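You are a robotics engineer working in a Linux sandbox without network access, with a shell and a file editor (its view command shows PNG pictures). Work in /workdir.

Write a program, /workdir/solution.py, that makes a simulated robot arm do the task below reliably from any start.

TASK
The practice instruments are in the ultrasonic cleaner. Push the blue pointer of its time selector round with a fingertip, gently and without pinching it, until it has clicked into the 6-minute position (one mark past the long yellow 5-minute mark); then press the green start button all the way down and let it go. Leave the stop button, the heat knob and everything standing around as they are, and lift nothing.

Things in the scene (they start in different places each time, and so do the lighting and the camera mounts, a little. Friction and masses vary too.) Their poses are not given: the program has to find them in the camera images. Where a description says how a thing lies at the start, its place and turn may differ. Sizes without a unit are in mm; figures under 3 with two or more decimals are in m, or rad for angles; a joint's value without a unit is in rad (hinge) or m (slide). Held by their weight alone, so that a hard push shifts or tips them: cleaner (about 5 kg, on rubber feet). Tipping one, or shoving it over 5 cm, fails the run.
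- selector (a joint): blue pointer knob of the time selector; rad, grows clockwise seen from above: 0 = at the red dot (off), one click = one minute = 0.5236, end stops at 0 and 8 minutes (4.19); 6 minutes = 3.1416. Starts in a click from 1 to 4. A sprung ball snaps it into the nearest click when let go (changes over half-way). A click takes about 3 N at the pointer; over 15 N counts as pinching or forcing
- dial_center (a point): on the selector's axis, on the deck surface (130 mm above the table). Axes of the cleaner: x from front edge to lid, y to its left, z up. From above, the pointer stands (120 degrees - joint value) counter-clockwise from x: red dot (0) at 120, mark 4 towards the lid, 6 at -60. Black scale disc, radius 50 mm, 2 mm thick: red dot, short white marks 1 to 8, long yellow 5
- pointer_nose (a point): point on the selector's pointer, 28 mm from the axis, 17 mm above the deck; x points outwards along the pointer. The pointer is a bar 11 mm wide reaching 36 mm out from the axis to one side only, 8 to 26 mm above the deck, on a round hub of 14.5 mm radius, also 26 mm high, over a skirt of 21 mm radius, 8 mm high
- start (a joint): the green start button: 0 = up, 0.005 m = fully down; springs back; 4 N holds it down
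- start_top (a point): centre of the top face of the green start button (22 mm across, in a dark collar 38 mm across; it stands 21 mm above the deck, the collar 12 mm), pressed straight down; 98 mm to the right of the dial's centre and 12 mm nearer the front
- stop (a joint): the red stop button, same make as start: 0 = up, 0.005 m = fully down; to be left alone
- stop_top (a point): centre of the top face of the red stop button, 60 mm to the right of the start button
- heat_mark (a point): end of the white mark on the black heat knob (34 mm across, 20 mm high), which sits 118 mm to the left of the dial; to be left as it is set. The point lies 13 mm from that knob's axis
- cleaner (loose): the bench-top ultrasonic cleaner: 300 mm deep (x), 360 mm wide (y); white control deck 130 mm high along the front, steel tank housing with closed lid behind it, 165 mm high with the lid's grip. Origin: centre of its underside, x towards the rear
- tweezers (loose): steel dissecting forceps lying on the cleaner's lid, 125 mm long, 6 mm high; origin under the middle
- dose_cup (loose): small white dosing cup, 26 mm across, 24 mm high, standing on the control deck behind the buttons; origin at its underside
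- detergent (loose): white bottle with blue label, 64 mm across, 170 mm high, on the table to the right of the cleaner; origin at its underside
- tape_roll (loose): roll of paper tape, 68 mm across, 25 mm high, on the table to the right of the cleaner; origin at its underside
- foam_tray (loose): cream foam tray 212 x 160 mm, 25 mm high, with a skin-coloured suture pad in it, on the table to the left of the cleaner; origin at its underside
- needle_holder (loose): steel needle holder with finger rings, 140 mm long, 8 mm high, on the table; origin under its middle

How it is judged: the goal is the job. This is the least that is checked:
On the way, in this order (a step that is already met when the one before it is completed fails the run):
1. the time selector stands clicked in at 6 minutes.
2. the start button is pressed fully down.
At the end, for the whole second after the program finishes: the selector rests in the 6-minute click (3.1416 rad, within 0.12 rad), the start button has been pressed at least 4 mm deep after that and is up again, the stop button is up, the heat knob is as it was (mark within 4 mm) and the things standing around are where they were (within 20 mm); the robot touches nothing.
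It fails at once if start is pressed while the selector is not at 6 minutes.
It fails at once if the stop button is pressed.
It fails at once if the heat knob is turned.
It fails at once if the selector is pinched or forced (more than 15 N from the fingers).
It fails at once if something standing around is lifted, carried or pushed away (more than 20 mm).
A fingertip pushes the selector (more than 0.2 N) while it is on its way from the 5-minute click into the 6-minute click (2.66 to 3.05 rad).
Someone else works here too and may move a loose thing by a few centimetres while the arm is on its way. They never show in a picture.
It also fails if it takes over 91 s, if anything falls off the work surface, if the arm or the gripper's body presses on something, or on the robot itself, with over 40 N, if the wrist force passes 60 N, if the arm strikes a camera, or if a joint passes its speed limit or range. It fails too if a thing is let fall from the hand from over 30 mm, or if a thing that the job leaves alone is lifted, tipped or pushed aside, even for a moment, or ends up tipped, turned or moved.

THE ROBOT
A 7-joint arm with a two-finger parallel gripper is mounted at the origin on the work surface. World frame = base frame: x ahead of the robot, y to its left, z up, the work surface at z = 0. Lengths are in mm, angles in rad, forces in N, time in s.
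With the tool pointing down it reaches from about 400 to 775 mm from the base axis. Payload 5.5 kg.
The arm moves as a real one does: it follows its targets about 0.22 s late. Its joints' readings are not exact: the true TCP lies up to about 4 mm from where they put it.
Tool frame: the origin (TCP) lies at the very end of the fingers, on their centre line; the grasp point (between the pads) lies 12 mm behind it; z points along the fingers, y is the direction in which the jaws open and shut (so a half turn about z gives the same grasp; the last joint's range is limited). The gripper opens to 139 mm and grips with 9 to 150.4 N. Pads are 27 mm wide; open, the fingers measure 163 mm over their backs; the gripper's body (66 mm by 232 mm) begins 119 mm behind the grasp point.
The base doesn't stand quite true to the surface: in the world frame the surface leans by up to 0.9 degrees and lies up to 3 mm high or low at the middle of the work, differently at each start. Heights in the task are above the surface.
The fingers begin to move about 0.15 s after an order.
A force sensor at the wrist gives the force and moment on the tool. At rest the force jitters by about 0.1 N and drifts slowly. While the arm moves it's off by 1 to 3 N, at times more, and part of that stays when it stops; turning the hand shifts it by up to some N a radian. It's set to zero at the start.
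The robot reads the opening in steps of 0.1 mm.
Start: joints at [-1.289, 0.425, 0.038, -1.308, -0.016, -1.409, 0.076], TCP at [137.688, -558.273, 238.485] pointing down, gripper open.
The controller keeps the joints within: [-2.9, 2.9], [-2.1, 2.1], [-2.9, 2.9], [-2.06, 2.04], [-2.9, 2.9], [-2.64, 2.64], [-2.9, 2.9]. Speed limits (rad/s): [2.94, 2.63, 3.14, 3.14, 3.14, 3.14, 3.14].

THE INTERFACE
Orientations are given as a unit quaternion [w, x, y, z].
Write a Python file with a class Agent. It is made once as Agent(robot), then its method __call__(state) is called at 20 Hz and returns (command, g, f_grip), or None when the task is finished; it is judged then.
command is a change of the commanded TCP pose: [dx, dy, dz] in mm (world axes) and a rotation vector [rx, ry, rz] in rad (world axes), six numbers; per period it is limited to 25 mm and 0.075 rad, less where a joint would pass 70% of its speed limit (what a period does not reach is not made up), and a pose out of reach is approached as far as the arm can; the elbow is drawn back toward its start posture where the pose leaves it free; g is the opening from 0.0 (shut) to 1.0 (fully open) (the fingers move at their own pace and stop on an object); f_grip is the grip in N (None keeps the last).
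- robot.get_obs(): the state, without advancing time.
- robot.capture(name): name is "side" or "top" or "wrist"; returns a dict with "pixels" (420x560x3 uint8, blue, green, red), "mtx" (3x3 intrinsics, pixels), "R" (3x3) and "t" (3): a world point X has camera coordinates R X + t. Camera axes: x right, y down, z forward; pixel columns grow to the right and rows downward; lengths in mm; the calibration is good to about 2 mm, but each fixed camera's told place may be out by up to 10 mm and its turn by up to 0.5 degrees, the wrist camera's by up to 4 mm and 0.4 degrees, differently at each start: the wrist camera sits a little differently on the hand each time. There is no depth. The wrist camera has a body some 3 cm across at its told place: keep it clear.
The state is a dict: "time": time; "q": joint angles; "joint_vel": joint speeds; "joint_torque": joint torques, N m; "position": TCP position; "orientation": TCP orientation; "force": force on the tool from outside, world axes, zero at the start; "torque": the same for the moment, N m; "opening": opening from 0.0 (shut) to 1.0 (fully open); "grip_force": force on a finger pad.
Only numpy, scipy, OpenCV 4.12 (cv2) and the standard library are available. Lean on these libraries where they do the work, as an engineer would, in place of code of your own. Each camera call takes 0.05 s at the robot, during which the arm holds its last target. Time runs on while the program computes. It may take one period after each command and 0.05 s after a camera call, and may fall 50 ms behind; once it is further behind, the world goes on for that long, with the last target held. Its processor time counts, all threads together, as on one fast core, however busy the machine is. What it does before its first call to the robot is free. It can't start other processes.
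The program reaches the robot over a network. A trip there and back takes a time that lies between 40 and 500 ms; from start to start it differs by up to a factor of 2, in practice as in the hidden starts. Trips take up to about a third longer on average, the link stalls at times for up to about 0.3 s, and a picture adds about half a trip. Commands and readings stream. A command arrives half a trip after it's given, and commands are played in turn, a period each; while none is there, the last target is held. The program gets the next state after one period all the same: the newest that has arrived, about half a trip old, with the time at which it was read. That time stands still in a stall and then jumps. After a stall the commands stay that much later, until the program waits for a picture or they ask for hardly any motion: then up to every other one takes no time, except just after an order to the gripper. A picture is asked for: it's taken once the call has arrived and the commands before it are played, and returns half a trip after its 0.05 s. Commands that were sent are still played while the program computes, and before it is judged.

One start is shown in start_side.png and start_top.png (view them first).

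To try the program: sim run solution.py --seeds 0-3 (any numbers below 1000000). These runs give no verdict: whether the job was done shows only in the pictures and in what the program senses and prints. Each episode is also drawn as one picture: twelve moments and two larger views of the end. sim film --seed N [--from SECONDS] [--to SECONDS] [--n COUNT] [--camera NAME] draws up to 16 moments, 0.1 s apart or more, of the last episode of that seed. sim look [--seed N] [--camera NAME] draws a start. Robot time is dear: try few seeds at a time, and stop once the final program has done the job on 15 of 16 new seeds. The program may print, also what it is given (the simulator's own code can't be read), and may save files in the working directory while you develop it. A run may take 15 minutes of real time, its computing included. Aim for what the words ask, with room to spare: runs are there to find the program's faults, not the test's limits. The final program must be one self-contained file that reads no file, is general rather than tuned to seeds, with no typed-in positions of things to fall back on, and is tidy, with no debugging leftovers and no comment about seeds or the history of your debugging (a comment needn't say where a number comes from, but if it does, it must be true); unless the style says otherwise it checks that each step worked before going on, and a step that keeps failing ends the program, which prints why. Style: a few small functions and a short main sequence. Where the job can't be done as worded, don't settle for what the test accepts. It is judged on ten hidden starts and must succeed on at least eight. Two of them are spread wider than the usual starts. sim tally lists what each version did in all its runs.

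View /workdir/start_side.png

View /workdir/start_top.png

```bash
cd /workdir; ls -la; sim --help; sim run --help; sim look --help; sim film --help; nproc; python3 -V
```

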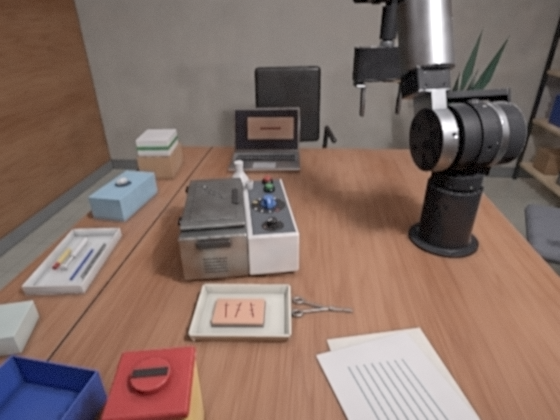

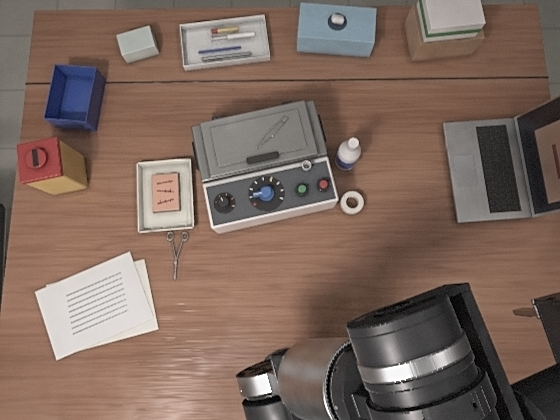

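```text
total 640
drwxr-xr-x  3 agent agent   4096 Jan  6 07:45 .
drwxr-xr-x 23 root  root    4096 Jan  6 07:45 ..
drwxr-xr-x  2 agent agent   4096 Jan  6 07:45 pics
-rw-r--r--  1 agent agent 300606 Jan  1  1970 start_side.png
-rw-r--r--  1 agent agent 336095 Jan  1  1970 start_top.png
usage: sim [-h] {run,look,film,tally} ...

positional arguments:
  {run,look,film,tally}

options:
  -h, --help            show this help message and exit
usage: sim run [-h] [--seeds SEEDS] [--film] program

positional arguments:
  program

options:
  -h, --help     show this help message and exit
  --seeds SEEDS
  --film
usage: sim look [-h] [--seed SEED] [--camera CAMERA]

options:
  -h, --help       show this help message and exit
  --seed SEED
  --camera CAMERA
usage: sim film [-h] [--seed SEED] [--from START] [--to STOP] [--n N]
                [--camera CAMERA]

options:
  -h, --help       show this help message and exit
  --seed SEED
  --from START
  --to STOP
  --n N
  --camera CAMERA
4
Python 3.13.15
```

```bash
cd /workdir; ls pics; sim look --seed 1; sim look --seed 1 --camera wrist; sim look --seed 2 --camera top; sim tally; python3 -c "
import cv2
a=cv2.imread('start_top.png');print(a.shape)
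cv2.imwrite('/tmp/z.png',cv2.resize(a[90:250,170:380],None,fx=5,fy=5,interpolation=cv2.INTER_CUBIC))"
```

View /tmp/z.png

```text
picture: /workdir/pics/look_1.png
picture: /workdir/pics/look_2.png
picture: /workdir/pics/look_3.png
no runs yet
(420, 560, 3)
```

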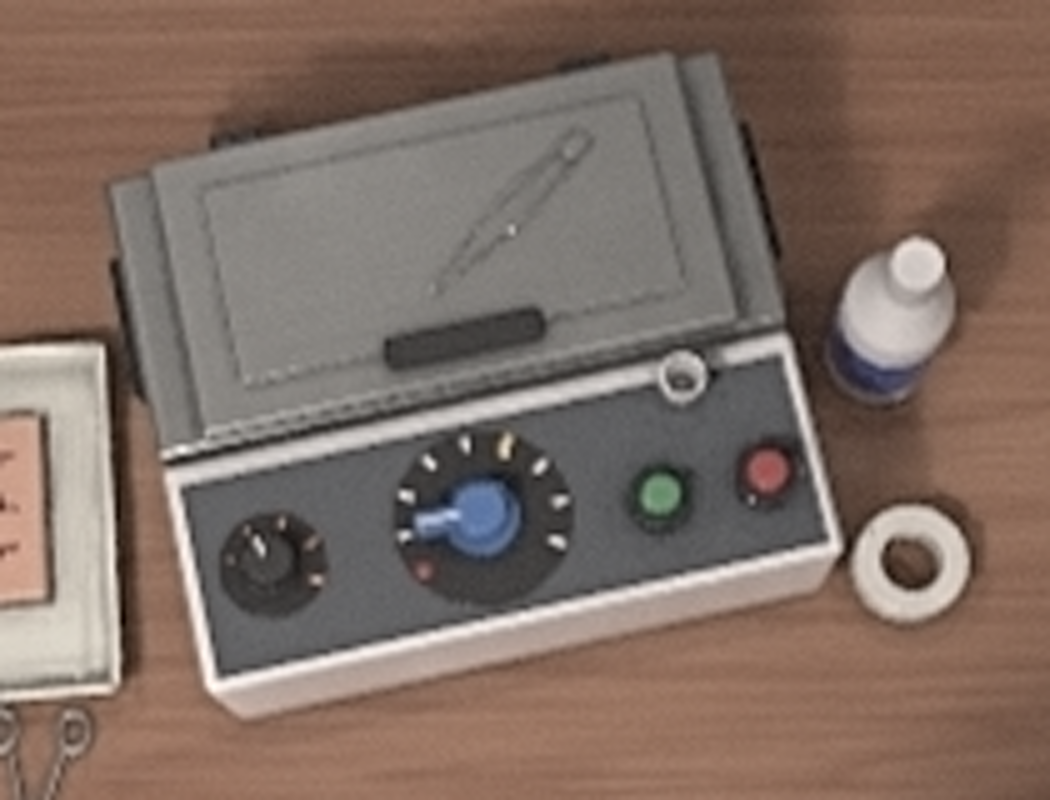

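View /workdir/pics/look_1.png

View /workdir/pics/look_2.png

View /workdir/pics/look_3.png

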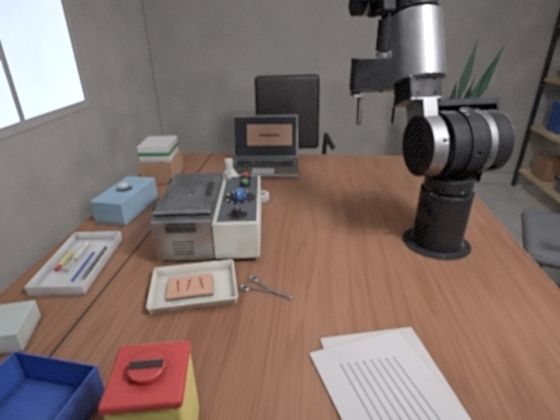

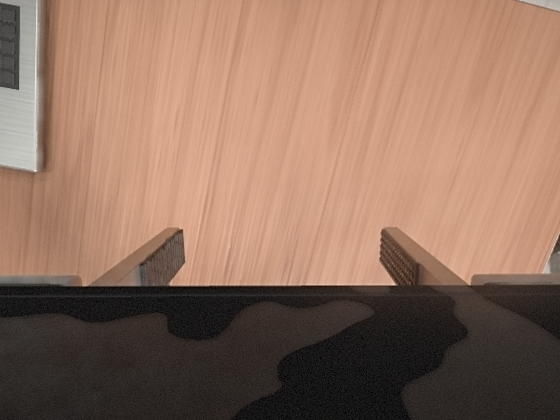

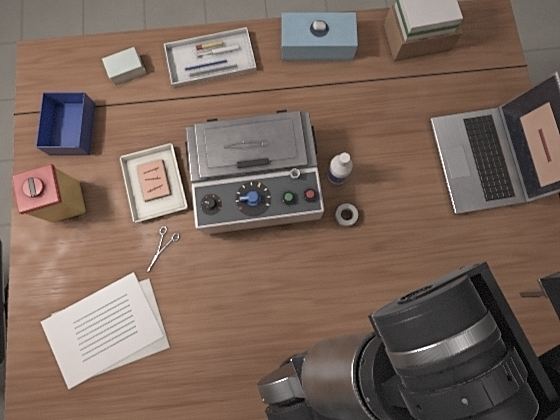

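```bash
cd /workdir; mkdir -p dev data; cat > dev/probe0.py <<'E'
import numpy as np, pickle, time
class Agent:
    def __init__(s, robot):
        s.r=robot
    def __call__(s, st):
        np.set_printoptions(precision=3,suppress=True)
        print(st)
        d={'st':st}
        for n in ('top','side','wrist'):
            c=s.r.capture(n); d[n]=c
            print(n,c.keys(),c['mtx'],c['R'],c['t'],-c['R'].T@c['t'], s.r.get_obs()['time'])
        pickle.dump(d,open('/workdir/data/p0_%d.pkl'%(time.time()*1000),'wb'))
        return None
E
sim run dev/probe0.py --seeds 0-3; ls data pics
```

```text
seed 0: ran (2.26 s)
  peaks (forces smoothed over 0.04 s; joint_speed as a share of its limit): {'wrist_N': 0.06, 'joint_speed': 0.0}
  printed:
    {'time': 0.0, 'q': array([-1.289,  0.425,  0.038, -1.308, -0.016, -1.409,  0.076]), 'joint_vel': array([-0.001, -0.   , -0.001,  0.   ,  0.001,  0.001, -0.   ]), 'joint_torque': array([ -0.272, -72.124,  -3.062,  28.694,  -1.89 ,   0.02 ,   0.024]), 'position': array([ 137.8  , -558.218,  238.479]), 'orientation': array([-0.   ,  0.787, -0.617,  0.   ]), 'force': array([0., 0., 0.]), 'torque': array([-0.002, -0.001, -0.002]), 'grip_force': 0.0, 'opening': 1.0001009372746936}
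    top dict_keys(['pixels', 'mtx', 'R', 't']) [[415.186   0.    284.281]
     [  0.    415.186 207.995]
     [  0.      0.      1.   ]] [[-0.028 -1.    -0.011]
     [-0.978  0.03  -0.206]
     [ 0.206  0.005 -0.979]] [  24.145  522.625 1154.293] [ 274.27     2.961 1237.287] 0.2167
    side dict_keys(['pixels', 'mtx', 'R', 't']) [[377.027   0.    272.475]
     [  0.    377.027 207.071]
     [  0.      0.      1.   ]] [[-0.991 -0.132  0.02 ]
     [-0.076  0.438 -0.896]
     [ 0.109 -0.889 -0.444]] [ 504.411  133.287 1150.764] [ 384.353 1031.536  620.21 ] 0.5667
    wrist dict_keys(['pixels', 'mtx', 'R', 't']) [[353.284   0.    287.75 ]
     [  0.    353.284 208.774]
     [  0.      0.      1.   ]] [[-0.971 -0.24  -0.   ]
     [-0.235  0.947  0.218]
     [-0.052  0.212 -0.976]] [ -2.138 531.151 611.188] [ 154.444 -633.226  480.466] 0.8667
seed 1: ran (2.59 s)
  peaks (forces smoothed over 0.04 s; joint_speed as a share of its limit): {'wrist_N': 0.04, 'joint_speed': 0.0}
  printed:
    {'time': 0.0, 'q': array([-1.289,  0.425,  0.038, -1.308, -0.016, -1.409,  0.076]), 'joint_vel': array([-0.001, -0.   ,  0.001,  0.001,  0.001,  0.001,  0.001]), 'joint_torque': array([  0.701, -72.481,  -2.68 ,  28.662,  -1.761,  -0.008,   0.024]), 'position': array([ 137.784, -558.232,  238.464]), 'orientation': array([-0.   ,  0.787, -0.617,  0.   ]), 'force': array([0., 0., 0.]), 'torque': array([ 0.002, -0.005,  0.002]), 'grip_force': 0.0, 'opening': 1.0001009372746936}
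    top dict_keys(['pixels', 'mtx', 'R', 't']) [[415.186   0.    284.281]
     [  0.    415.186 207.995]
     [  0.      0.      1.   ]] [[-0.04  -0.999 -0.011]
     [-0.979  0.041 -0.202]
     [ 0.202  0.002 -0.979]] [  50.679  513.661 1175.441] [ 267.077   26.405 1255.408] 0.2917
    side dict_keys(['pixels', 'mtx', 'R', 't']) [[377.027   0.    272.475]
     [  0.    377.027 207.071]
     [  0.      0.      1.   ]] [[-0.994 -0.107 -0.006]
     [-0.042  0.441 -0.897]
     [ 0.099 -0.891 -0.443]] [ 505.899  112.975 1174.447] [ 391.627 1051.105  624.364] 0.725
    wrist dict_keys(['pixels', 'mtx', 'R', 't']) [[353.284   0.    287.75 ]
     [  0.    353.284 208.774]
     [  0.      0.      1.   ]] [[-0.971 -0.24  -0.   ]
     [-0.235  0.947  0.218]
     [-0.052  0.212 -0.976]] [ -2.155 531.153 611.187] [ 154.426 -633.231  480.467] 1.1417
seed 2: ran (2.19 s)
  peaks (forces smoothed over 0.04 s; joint_speed as a share of its limit): {'wrist_N': 0.04, 'joint_speed': 0.0}
  printed:
    {'time': 0.0, 'q': array([-1.289,  0.425,  0.038, -1.309, -0.016, -1.409,  0.076]), 'joint_vel': array([ 0.001,  0.   ,  0.   , -0.   ,  0.001, -0.   , -0.   ]), 'joint_torque': array([ -0.499, -61.269,  -3.182,  25.847,  -1.907,   0.017,  -0.004]), 'position': array([ 137.708, -557.869,  237.87 ]), 'orientation': array([-0.   ,  0.787, -0.617, -0.   ]), 'force': array([0., 0., 0.]), 'torque': array([ 0.001,  0.003, -0.002]), 'grip_force': 0.0, 'opening': 1.0001009372746936}
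    top dict_keys(['pixels', 'mtx', 'R', 't']) [[415.186   0.    284.281]
     [  0.    415.186 207.995]
     [  0.      0.      1.   ]] [[-0.106 -0.994 -0.009]
     [-0.971  0.105 -0.214]
     [ 0.214 -0.014 -0.977]] [  66.666  522.785 1175.984] [ 263.103   27.285 1261.237] 0.2583
    side dict_keys(['pixels', 'mtx', 'R', 't']) [[377.027   0.    272.475]
     [  0.    377.027 207.071]
     [  0.      0.      1.   ]] [[-0.99  -0.138 -0.003]
     [-0.061  0.457 -0.887]
     [ 0.124 -0.878 -0.462]] [ 522.919  125.075 1178.373] [ 379.541 1050.211  656.244] 0.5417
    wrist dict_keys(['pixels', 'mtx', 'R', 't']) [[353.284   0.    287.75 ]
     [  0.    353.284 208.774]
     [  0.      0.      1.   ]] [[-0.971 -0.24  -0.   ]
     [-0.235  0.947  0.22 ]
     [-0.052  0.213 -0.976]] [ -2.196 530.434 611.165] [ 154.409 -633.147  479.761] 0.825
seed 3: ran (2.32 s)
  peaks (forces smoothed over 0.04 s; joint_speed as a share of its limit): {'wrist_N': 0.05, 'joint_speed': 0.0}
  printed:
    {'time': 0.0, 'q': array([-1.289,  0.425,  0.038, -1.309, -0.015, -1.409,  0.076]), 'joint_vel': array([ 0.   ,  0.001, -0.   , -0.   ,  0.   , -0.001,  0.   ]), 'joint_torque': array([ -0.945, -61.878,  -3.514,  25.722,  -1.976,  -0.031,   0.029]), 'position': array([ 137.715, -557.854,  237.866]), 'orientation': array([-0.   ,  0.787, -0.617, -0.   ]), 'force': array([0., 0., 0.]), 'torque': array([-0.002, -0.002, -0.003]), 'grip_force': 0.0, 'opening': 1.0001009372746936}
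    top dict_keys(['pixels', 'mtx', 'R', 't']) [[415.186   0.    284.281]
     [  0.    415.186 207.995]
     [  0.      0.      1.   ]] [[ 0.023 -1.    -0.008]
     [-0.981 -0.021 -0.195]
     [ 0.195  0.012 -0.981]] [  22.182  500.315 1181.652] [ 260.246   18.429 1256.599] 0.2417
    side dict_keys(['pixels', 'mtx', 'R', 't']) [[377.027   0.    272.475]
     [  0.    377.027 207.071]
     [  0.      0.      1.   ]] [[-0.992 -0.125 -0.007]
     [-0.045  0.408 -0.912]
     [ 0.117 -0.905 -0.41 ]] [ 489.237  141.216 1169.544] [ 354.548 1061.728  611.683] 0.5833
    wrist dict_keys(['pixels', 'mtx', 'R', 't']) [[353.284   0.    287.75 ]
     [  0.    353.284 208.774]
     [  0.      0.      1.   ]] [[-0.971 -0.24  -0.   ]
     [-0.235  0.947  0.22 ]
     [-0.052  0.213 -0.976]] [ -2.177 530.436 611.16 ] [ 154.428 -633.143  479.755] 0.925
4 run
data:
p0_1799221662228.pkl
p0_1799221663313.pkl
p0_1799221664343.pkl
p0_1799221664641.pkl

pics:
look_1.png
look_2.png
look_3.png
```

```bash
cd /workdir; cat > dev/t0.py <<'E'
import pickle,glob,cv2,numpy as np
np.set_printoptions(precision=1,suppress=True)
def bp(c,uv,z):
    o=-c['R'].T@c['t']; d=c['R'].T@np.linalg.solve(c['mtx'],[*uv,1]); return o+d*(z-o[2])/d[2]
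ims=[]
for f in sorted(glob.glob('data/p0*')):
    d=pickle.load(open(f,'rb')); c=d['top']; im=c['pixels']
    hsv=cv2.cvtColor(im,cv2.COLOR_BGR2HSV)
    print(f)
    for n,m in dict(b=cv2.inRange(hsv,(98,100,70),(122,255,255)),g=cv2.inRange(hsv,(45,70,50),(85,255,255)),r=cv2.inRange(hsv,(172,110,70),(180,255,255))|cv2.inRange(hsv,(0,130,70),(3,255,255))).items():
        k,l,s,ce=cv2.connectedComponentsWithStats(m)
        for i in range(1,k):
            if s[i,4]>8: print(n,s[i,4],ce[i],bp(c,ce[i],151),np.median(hsv[l==i],0))
    ims.append(np.hstack([im,d['wrist']['pixels']]))
cv2.imwrite('/tmp/z.png',np.vstack([np.hstack(ims[:2]),np.hstack(ims[2:])]))
E
python3 dev/t0.py
```

View /tmp/z.png

```text
data/p0_1799221662228.pkl
b 796 [ 67.4 111.8] [858.  606.9 151. ] [115. 118.  97.]
b 368 [ 45.4 124.5] [825.3 670.  151. ] [115. 159.  77.]
b 26 [252.1 196.3] [548.7  96.5 151. ] [109.  105.  158.5]
b 30 [253. 201.] [535.1  95.3 151. ] [110.  111.  103.5]
r 22 [ 42.4 186.9] [638.6 675.2 151. ] [  1. 159.  88.]
data/p0_1799221663313.pkl
b 2032 [ 72.2 108.9] [811.4 626.6 151. ] [113. 138. 111.]
b 66 [292.5 170.2] [600.8   2.3 151. ] [109.  104.5 146.5]
r 1177 [ 42.5 175.1] [616.8 696.8 151. ] [  1. 139. 169.]
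data/p0_1799221664343.pkl
b 1450 [73.8 99.9] [835.4 597.9 151. ] [113. 133. 121.]
b 471 [ 51.5 102.3] [830.1 661.2 151. ] [114. 160.  79.]
b 67 [222.6 200.7] [527.9 173.4 151. ] [109. 107. 161.]
r 1096 [ 34.7 168.2] [635.5 690.5 151. ] [  0. 136. 175.]
r 14 [ 36.9 164.1] [647.2 685.6 151. ] [  0.  132.  177.5]
data/p0_1799221664641.pkl
b 78 [99.2 66.4] [889.7 583.1 151. ] [114.  154.   75.5]
b 233 [70.  93.2] [803.8 658.3 151. ] [114. 156.  75.]
b 28 [223.2 211.5] [466.3 197.5 151. ] [109.  117.5  88. ]
r 9 [ 73.1 148. ] [638.3 628.8 151. ] [  3. 144. 115.]
r 53 [ 58.4 156.8] [611.5 666.8 151. ] [  1. 159.  88.]
```

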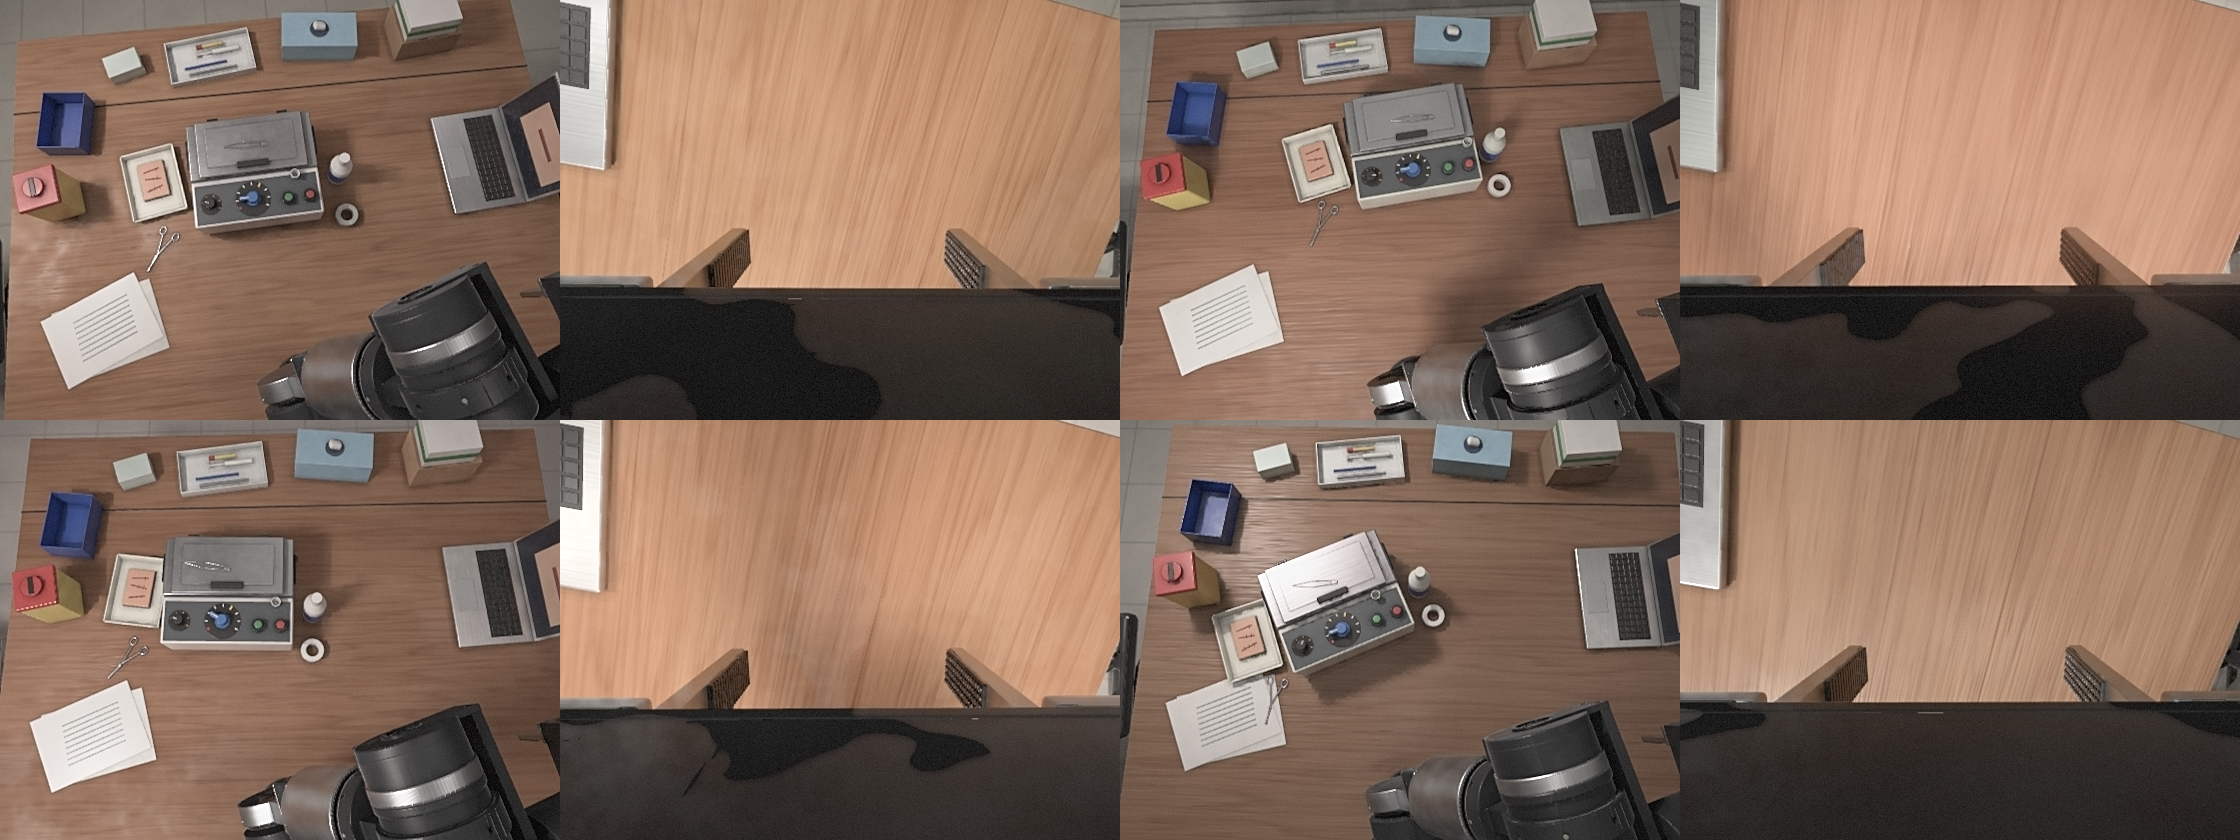

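```bash
cd /workdir; cat > dev/t0.py <<'E'
import pickle,glob,cv2,numpy as np
np.set_printoptions(precision=2,suppress=True)
def bp(c,uv,z):
    o=-c['R'].T@c['t']; d=c['R'].T@np.linalg.solve(c['mtx'],[*uv,1]); return o+d*(z-o[2])/d[2]
ims=[]
for f in sorted(glob.glob('data/p0*')):
    d=pickle.load(open(f,'rb')); c=d['top']; im=c['pixels']
    b,g,r=cv2.split(cv2.GaussianBlur(im,(0,0),0.7).astype(np.float32)); s=b+g+r+30
    print(f)
    maps=dict(b=(b-np.maximum(r,g))/s,g=(g-np.maximum(r,b))/s,r=(r-g-2*np.maximum(g-b,0))/s)
    for n,m in maps.items():
        k,l,st,ce=cv2.connectedComponentsWithStats((m>dict(b=.04,g=.025,r=.09)[n]).astype(np.uint8))
        for i in range(1,k):
            if st[i,4]>8: print(n,st[i,4],ce[i],bp(c,ce[i],151),m[l==i].max(),np.median(im[l==i],0))
    ims.append(cv2.resize(d['wrist']['pixels'][210:300,80:200],None,fx=6,fy=6,interpolation=cv2.INTER_CUBIC))
cv2.imwrite('/tmp/z.png',np.vstack([np.hstack(ims[:2]),np.hstack(ims[2:])]))
E
python3 dev/t0.py
```

View /tmp/z.png

```text
data/p0_1799221662228.pkl
b 71 [205.24  64.83] [964.07 199.1  151.  ] 0.063432835 [79. 61. 60.]
b 2877 [ 65.24 121.48] [828.34 612.92 151.  ] 0.26168224 [78. 46. 44.]
b 15 [333.93 177.87] [ 576.69 -134.39  151.  ] 0.052941177 [52. 40. 44.]
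b 263 [251.09 197.98] [544.24  99.75 151.  ] 0.16666667 [107.  83.  72.]
g 10 [403.5  22. ] [1040.58 -407.82  151.  ] 0.03041825 [61.  77.5 69. ]
g 95 [288.27 196.8 ] [536.51  -2.42 151.  ] 0.075418994 [75. 88. 74.]
r 1465 [ 36.67 188.36] [636.11 690.92 151.  ] 0.29545453 [132. 135. 200.]
r 87 [309.83 193.72] [538.78 -62.44 151.  ] 0.1764706 [ 70.  70. 101.]
data/p0_1799221663313.pkl
b 84 [218.2   63.08] [936.72 205.39 151.  ] 0.05882353 [102.5  85.5  81.5]
b 3002 [ 75.5  112.66] [799.31 616.25 151.  ] 0.25477707 [96. 60. 54.]
b 66 [368.55 155.52] [ 634.05 -211.04  151.  ] 0.113300495 [67.5 48.  51. ]
b 262 [291.16 169.29] [603.55   5.77 151.  ] 0.10909091 [120.  93.  79.]
g 140 [441.63  40.56] [ 979.07 -454.63  151.  ] 0.051181104 [60.5 81.  70. ]
g 96 [327.93 166.07] [608.39 -96.38 151.  ] 0.082666665 [75.5 90.  74.5]
r 1672 [ 41.93 174.78] [617.77 698.56 151.  ] 0.36057693 [ 78.  80. 166.]
r 81 [348.8  162.63] [ 615.81 -154.77  151.  ] 0.18947369 [ 84.  85. 130.]
data/p0_1799221664343.pkl
b 83 [216.67  56.22] [958.7  191.53 151.  ] 0.06315789 [92. 74. 71.]
b 3239 [ 71.17 104.58] [821.18 604.34 151.  ] 0.2720588 [91. 57. 51.]
b 293 [220.55 199.65] [530.99 178.91 151.  ] 0.1388889 [126.  97.  83.]
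b 15 [311.13 198.07] [527.82 -64.63 151.  ] 0.05952381 [78. 62. 66.]
g 33 [419.61  17.21] [1064.97 -406.85  151.  ] 0.036 [62. 79. 69.]
g 114 [446.3   36.92] [ 997.39 -478.08  151.  ] 0.047393367 [53. 70. 62.]
g 105 [257.63 204.05] [515.8   79.34 151.  ] 0.0839895 [75. 90. 74.]
r 9 [211.  38.] [1018.44  208.49  151.  ] 0.12580645 [ 76.  82. 129.]
r 1736 [ 33.98 167.23] [638.39 692.69 151.  ] 0.40449437 [ 83.  85. 172.]
r 93 [280.   204.15] [513.67  19.39 151.  ] 0.19843341 [ 79.  79. 118.]
data/p0_1799221664641.pkl
b 45 [235.11  48.67] [954.12 187.93 151.  ] 0.050541516 [73. 59. 57.]
b 2787 [90.64 90.27] [813.93 599.42 151.  ] 0.2580645 [73. 45. 45.]
b 250 [221.04 209.29] [472.19 203.86 151.  ] 0.12328767 [111.   90.5  78. ]
g 100 [439.67  23.85] [1046.5  -415.86  151.  ] 0.04950495 [ 80. 101.  88.]
g 99 [256.2  198.54] [504.16 109.4  151.  ] 0.08056872 [72. 88. 71.]
r 10 [229.5  30.2] [1014.31  207.42  151.  ] 0.12765957 [ 75.5  82.5 126. ]
r 1570 [ 54.16 153.48] [621.1  680.09 151.  ] 0.34810126 [109. 112. 185.]
r 82 [276.67 190.29] [528.47  54.16 151.  ] 0.17631578 [ 79.   80.  120.5]
```

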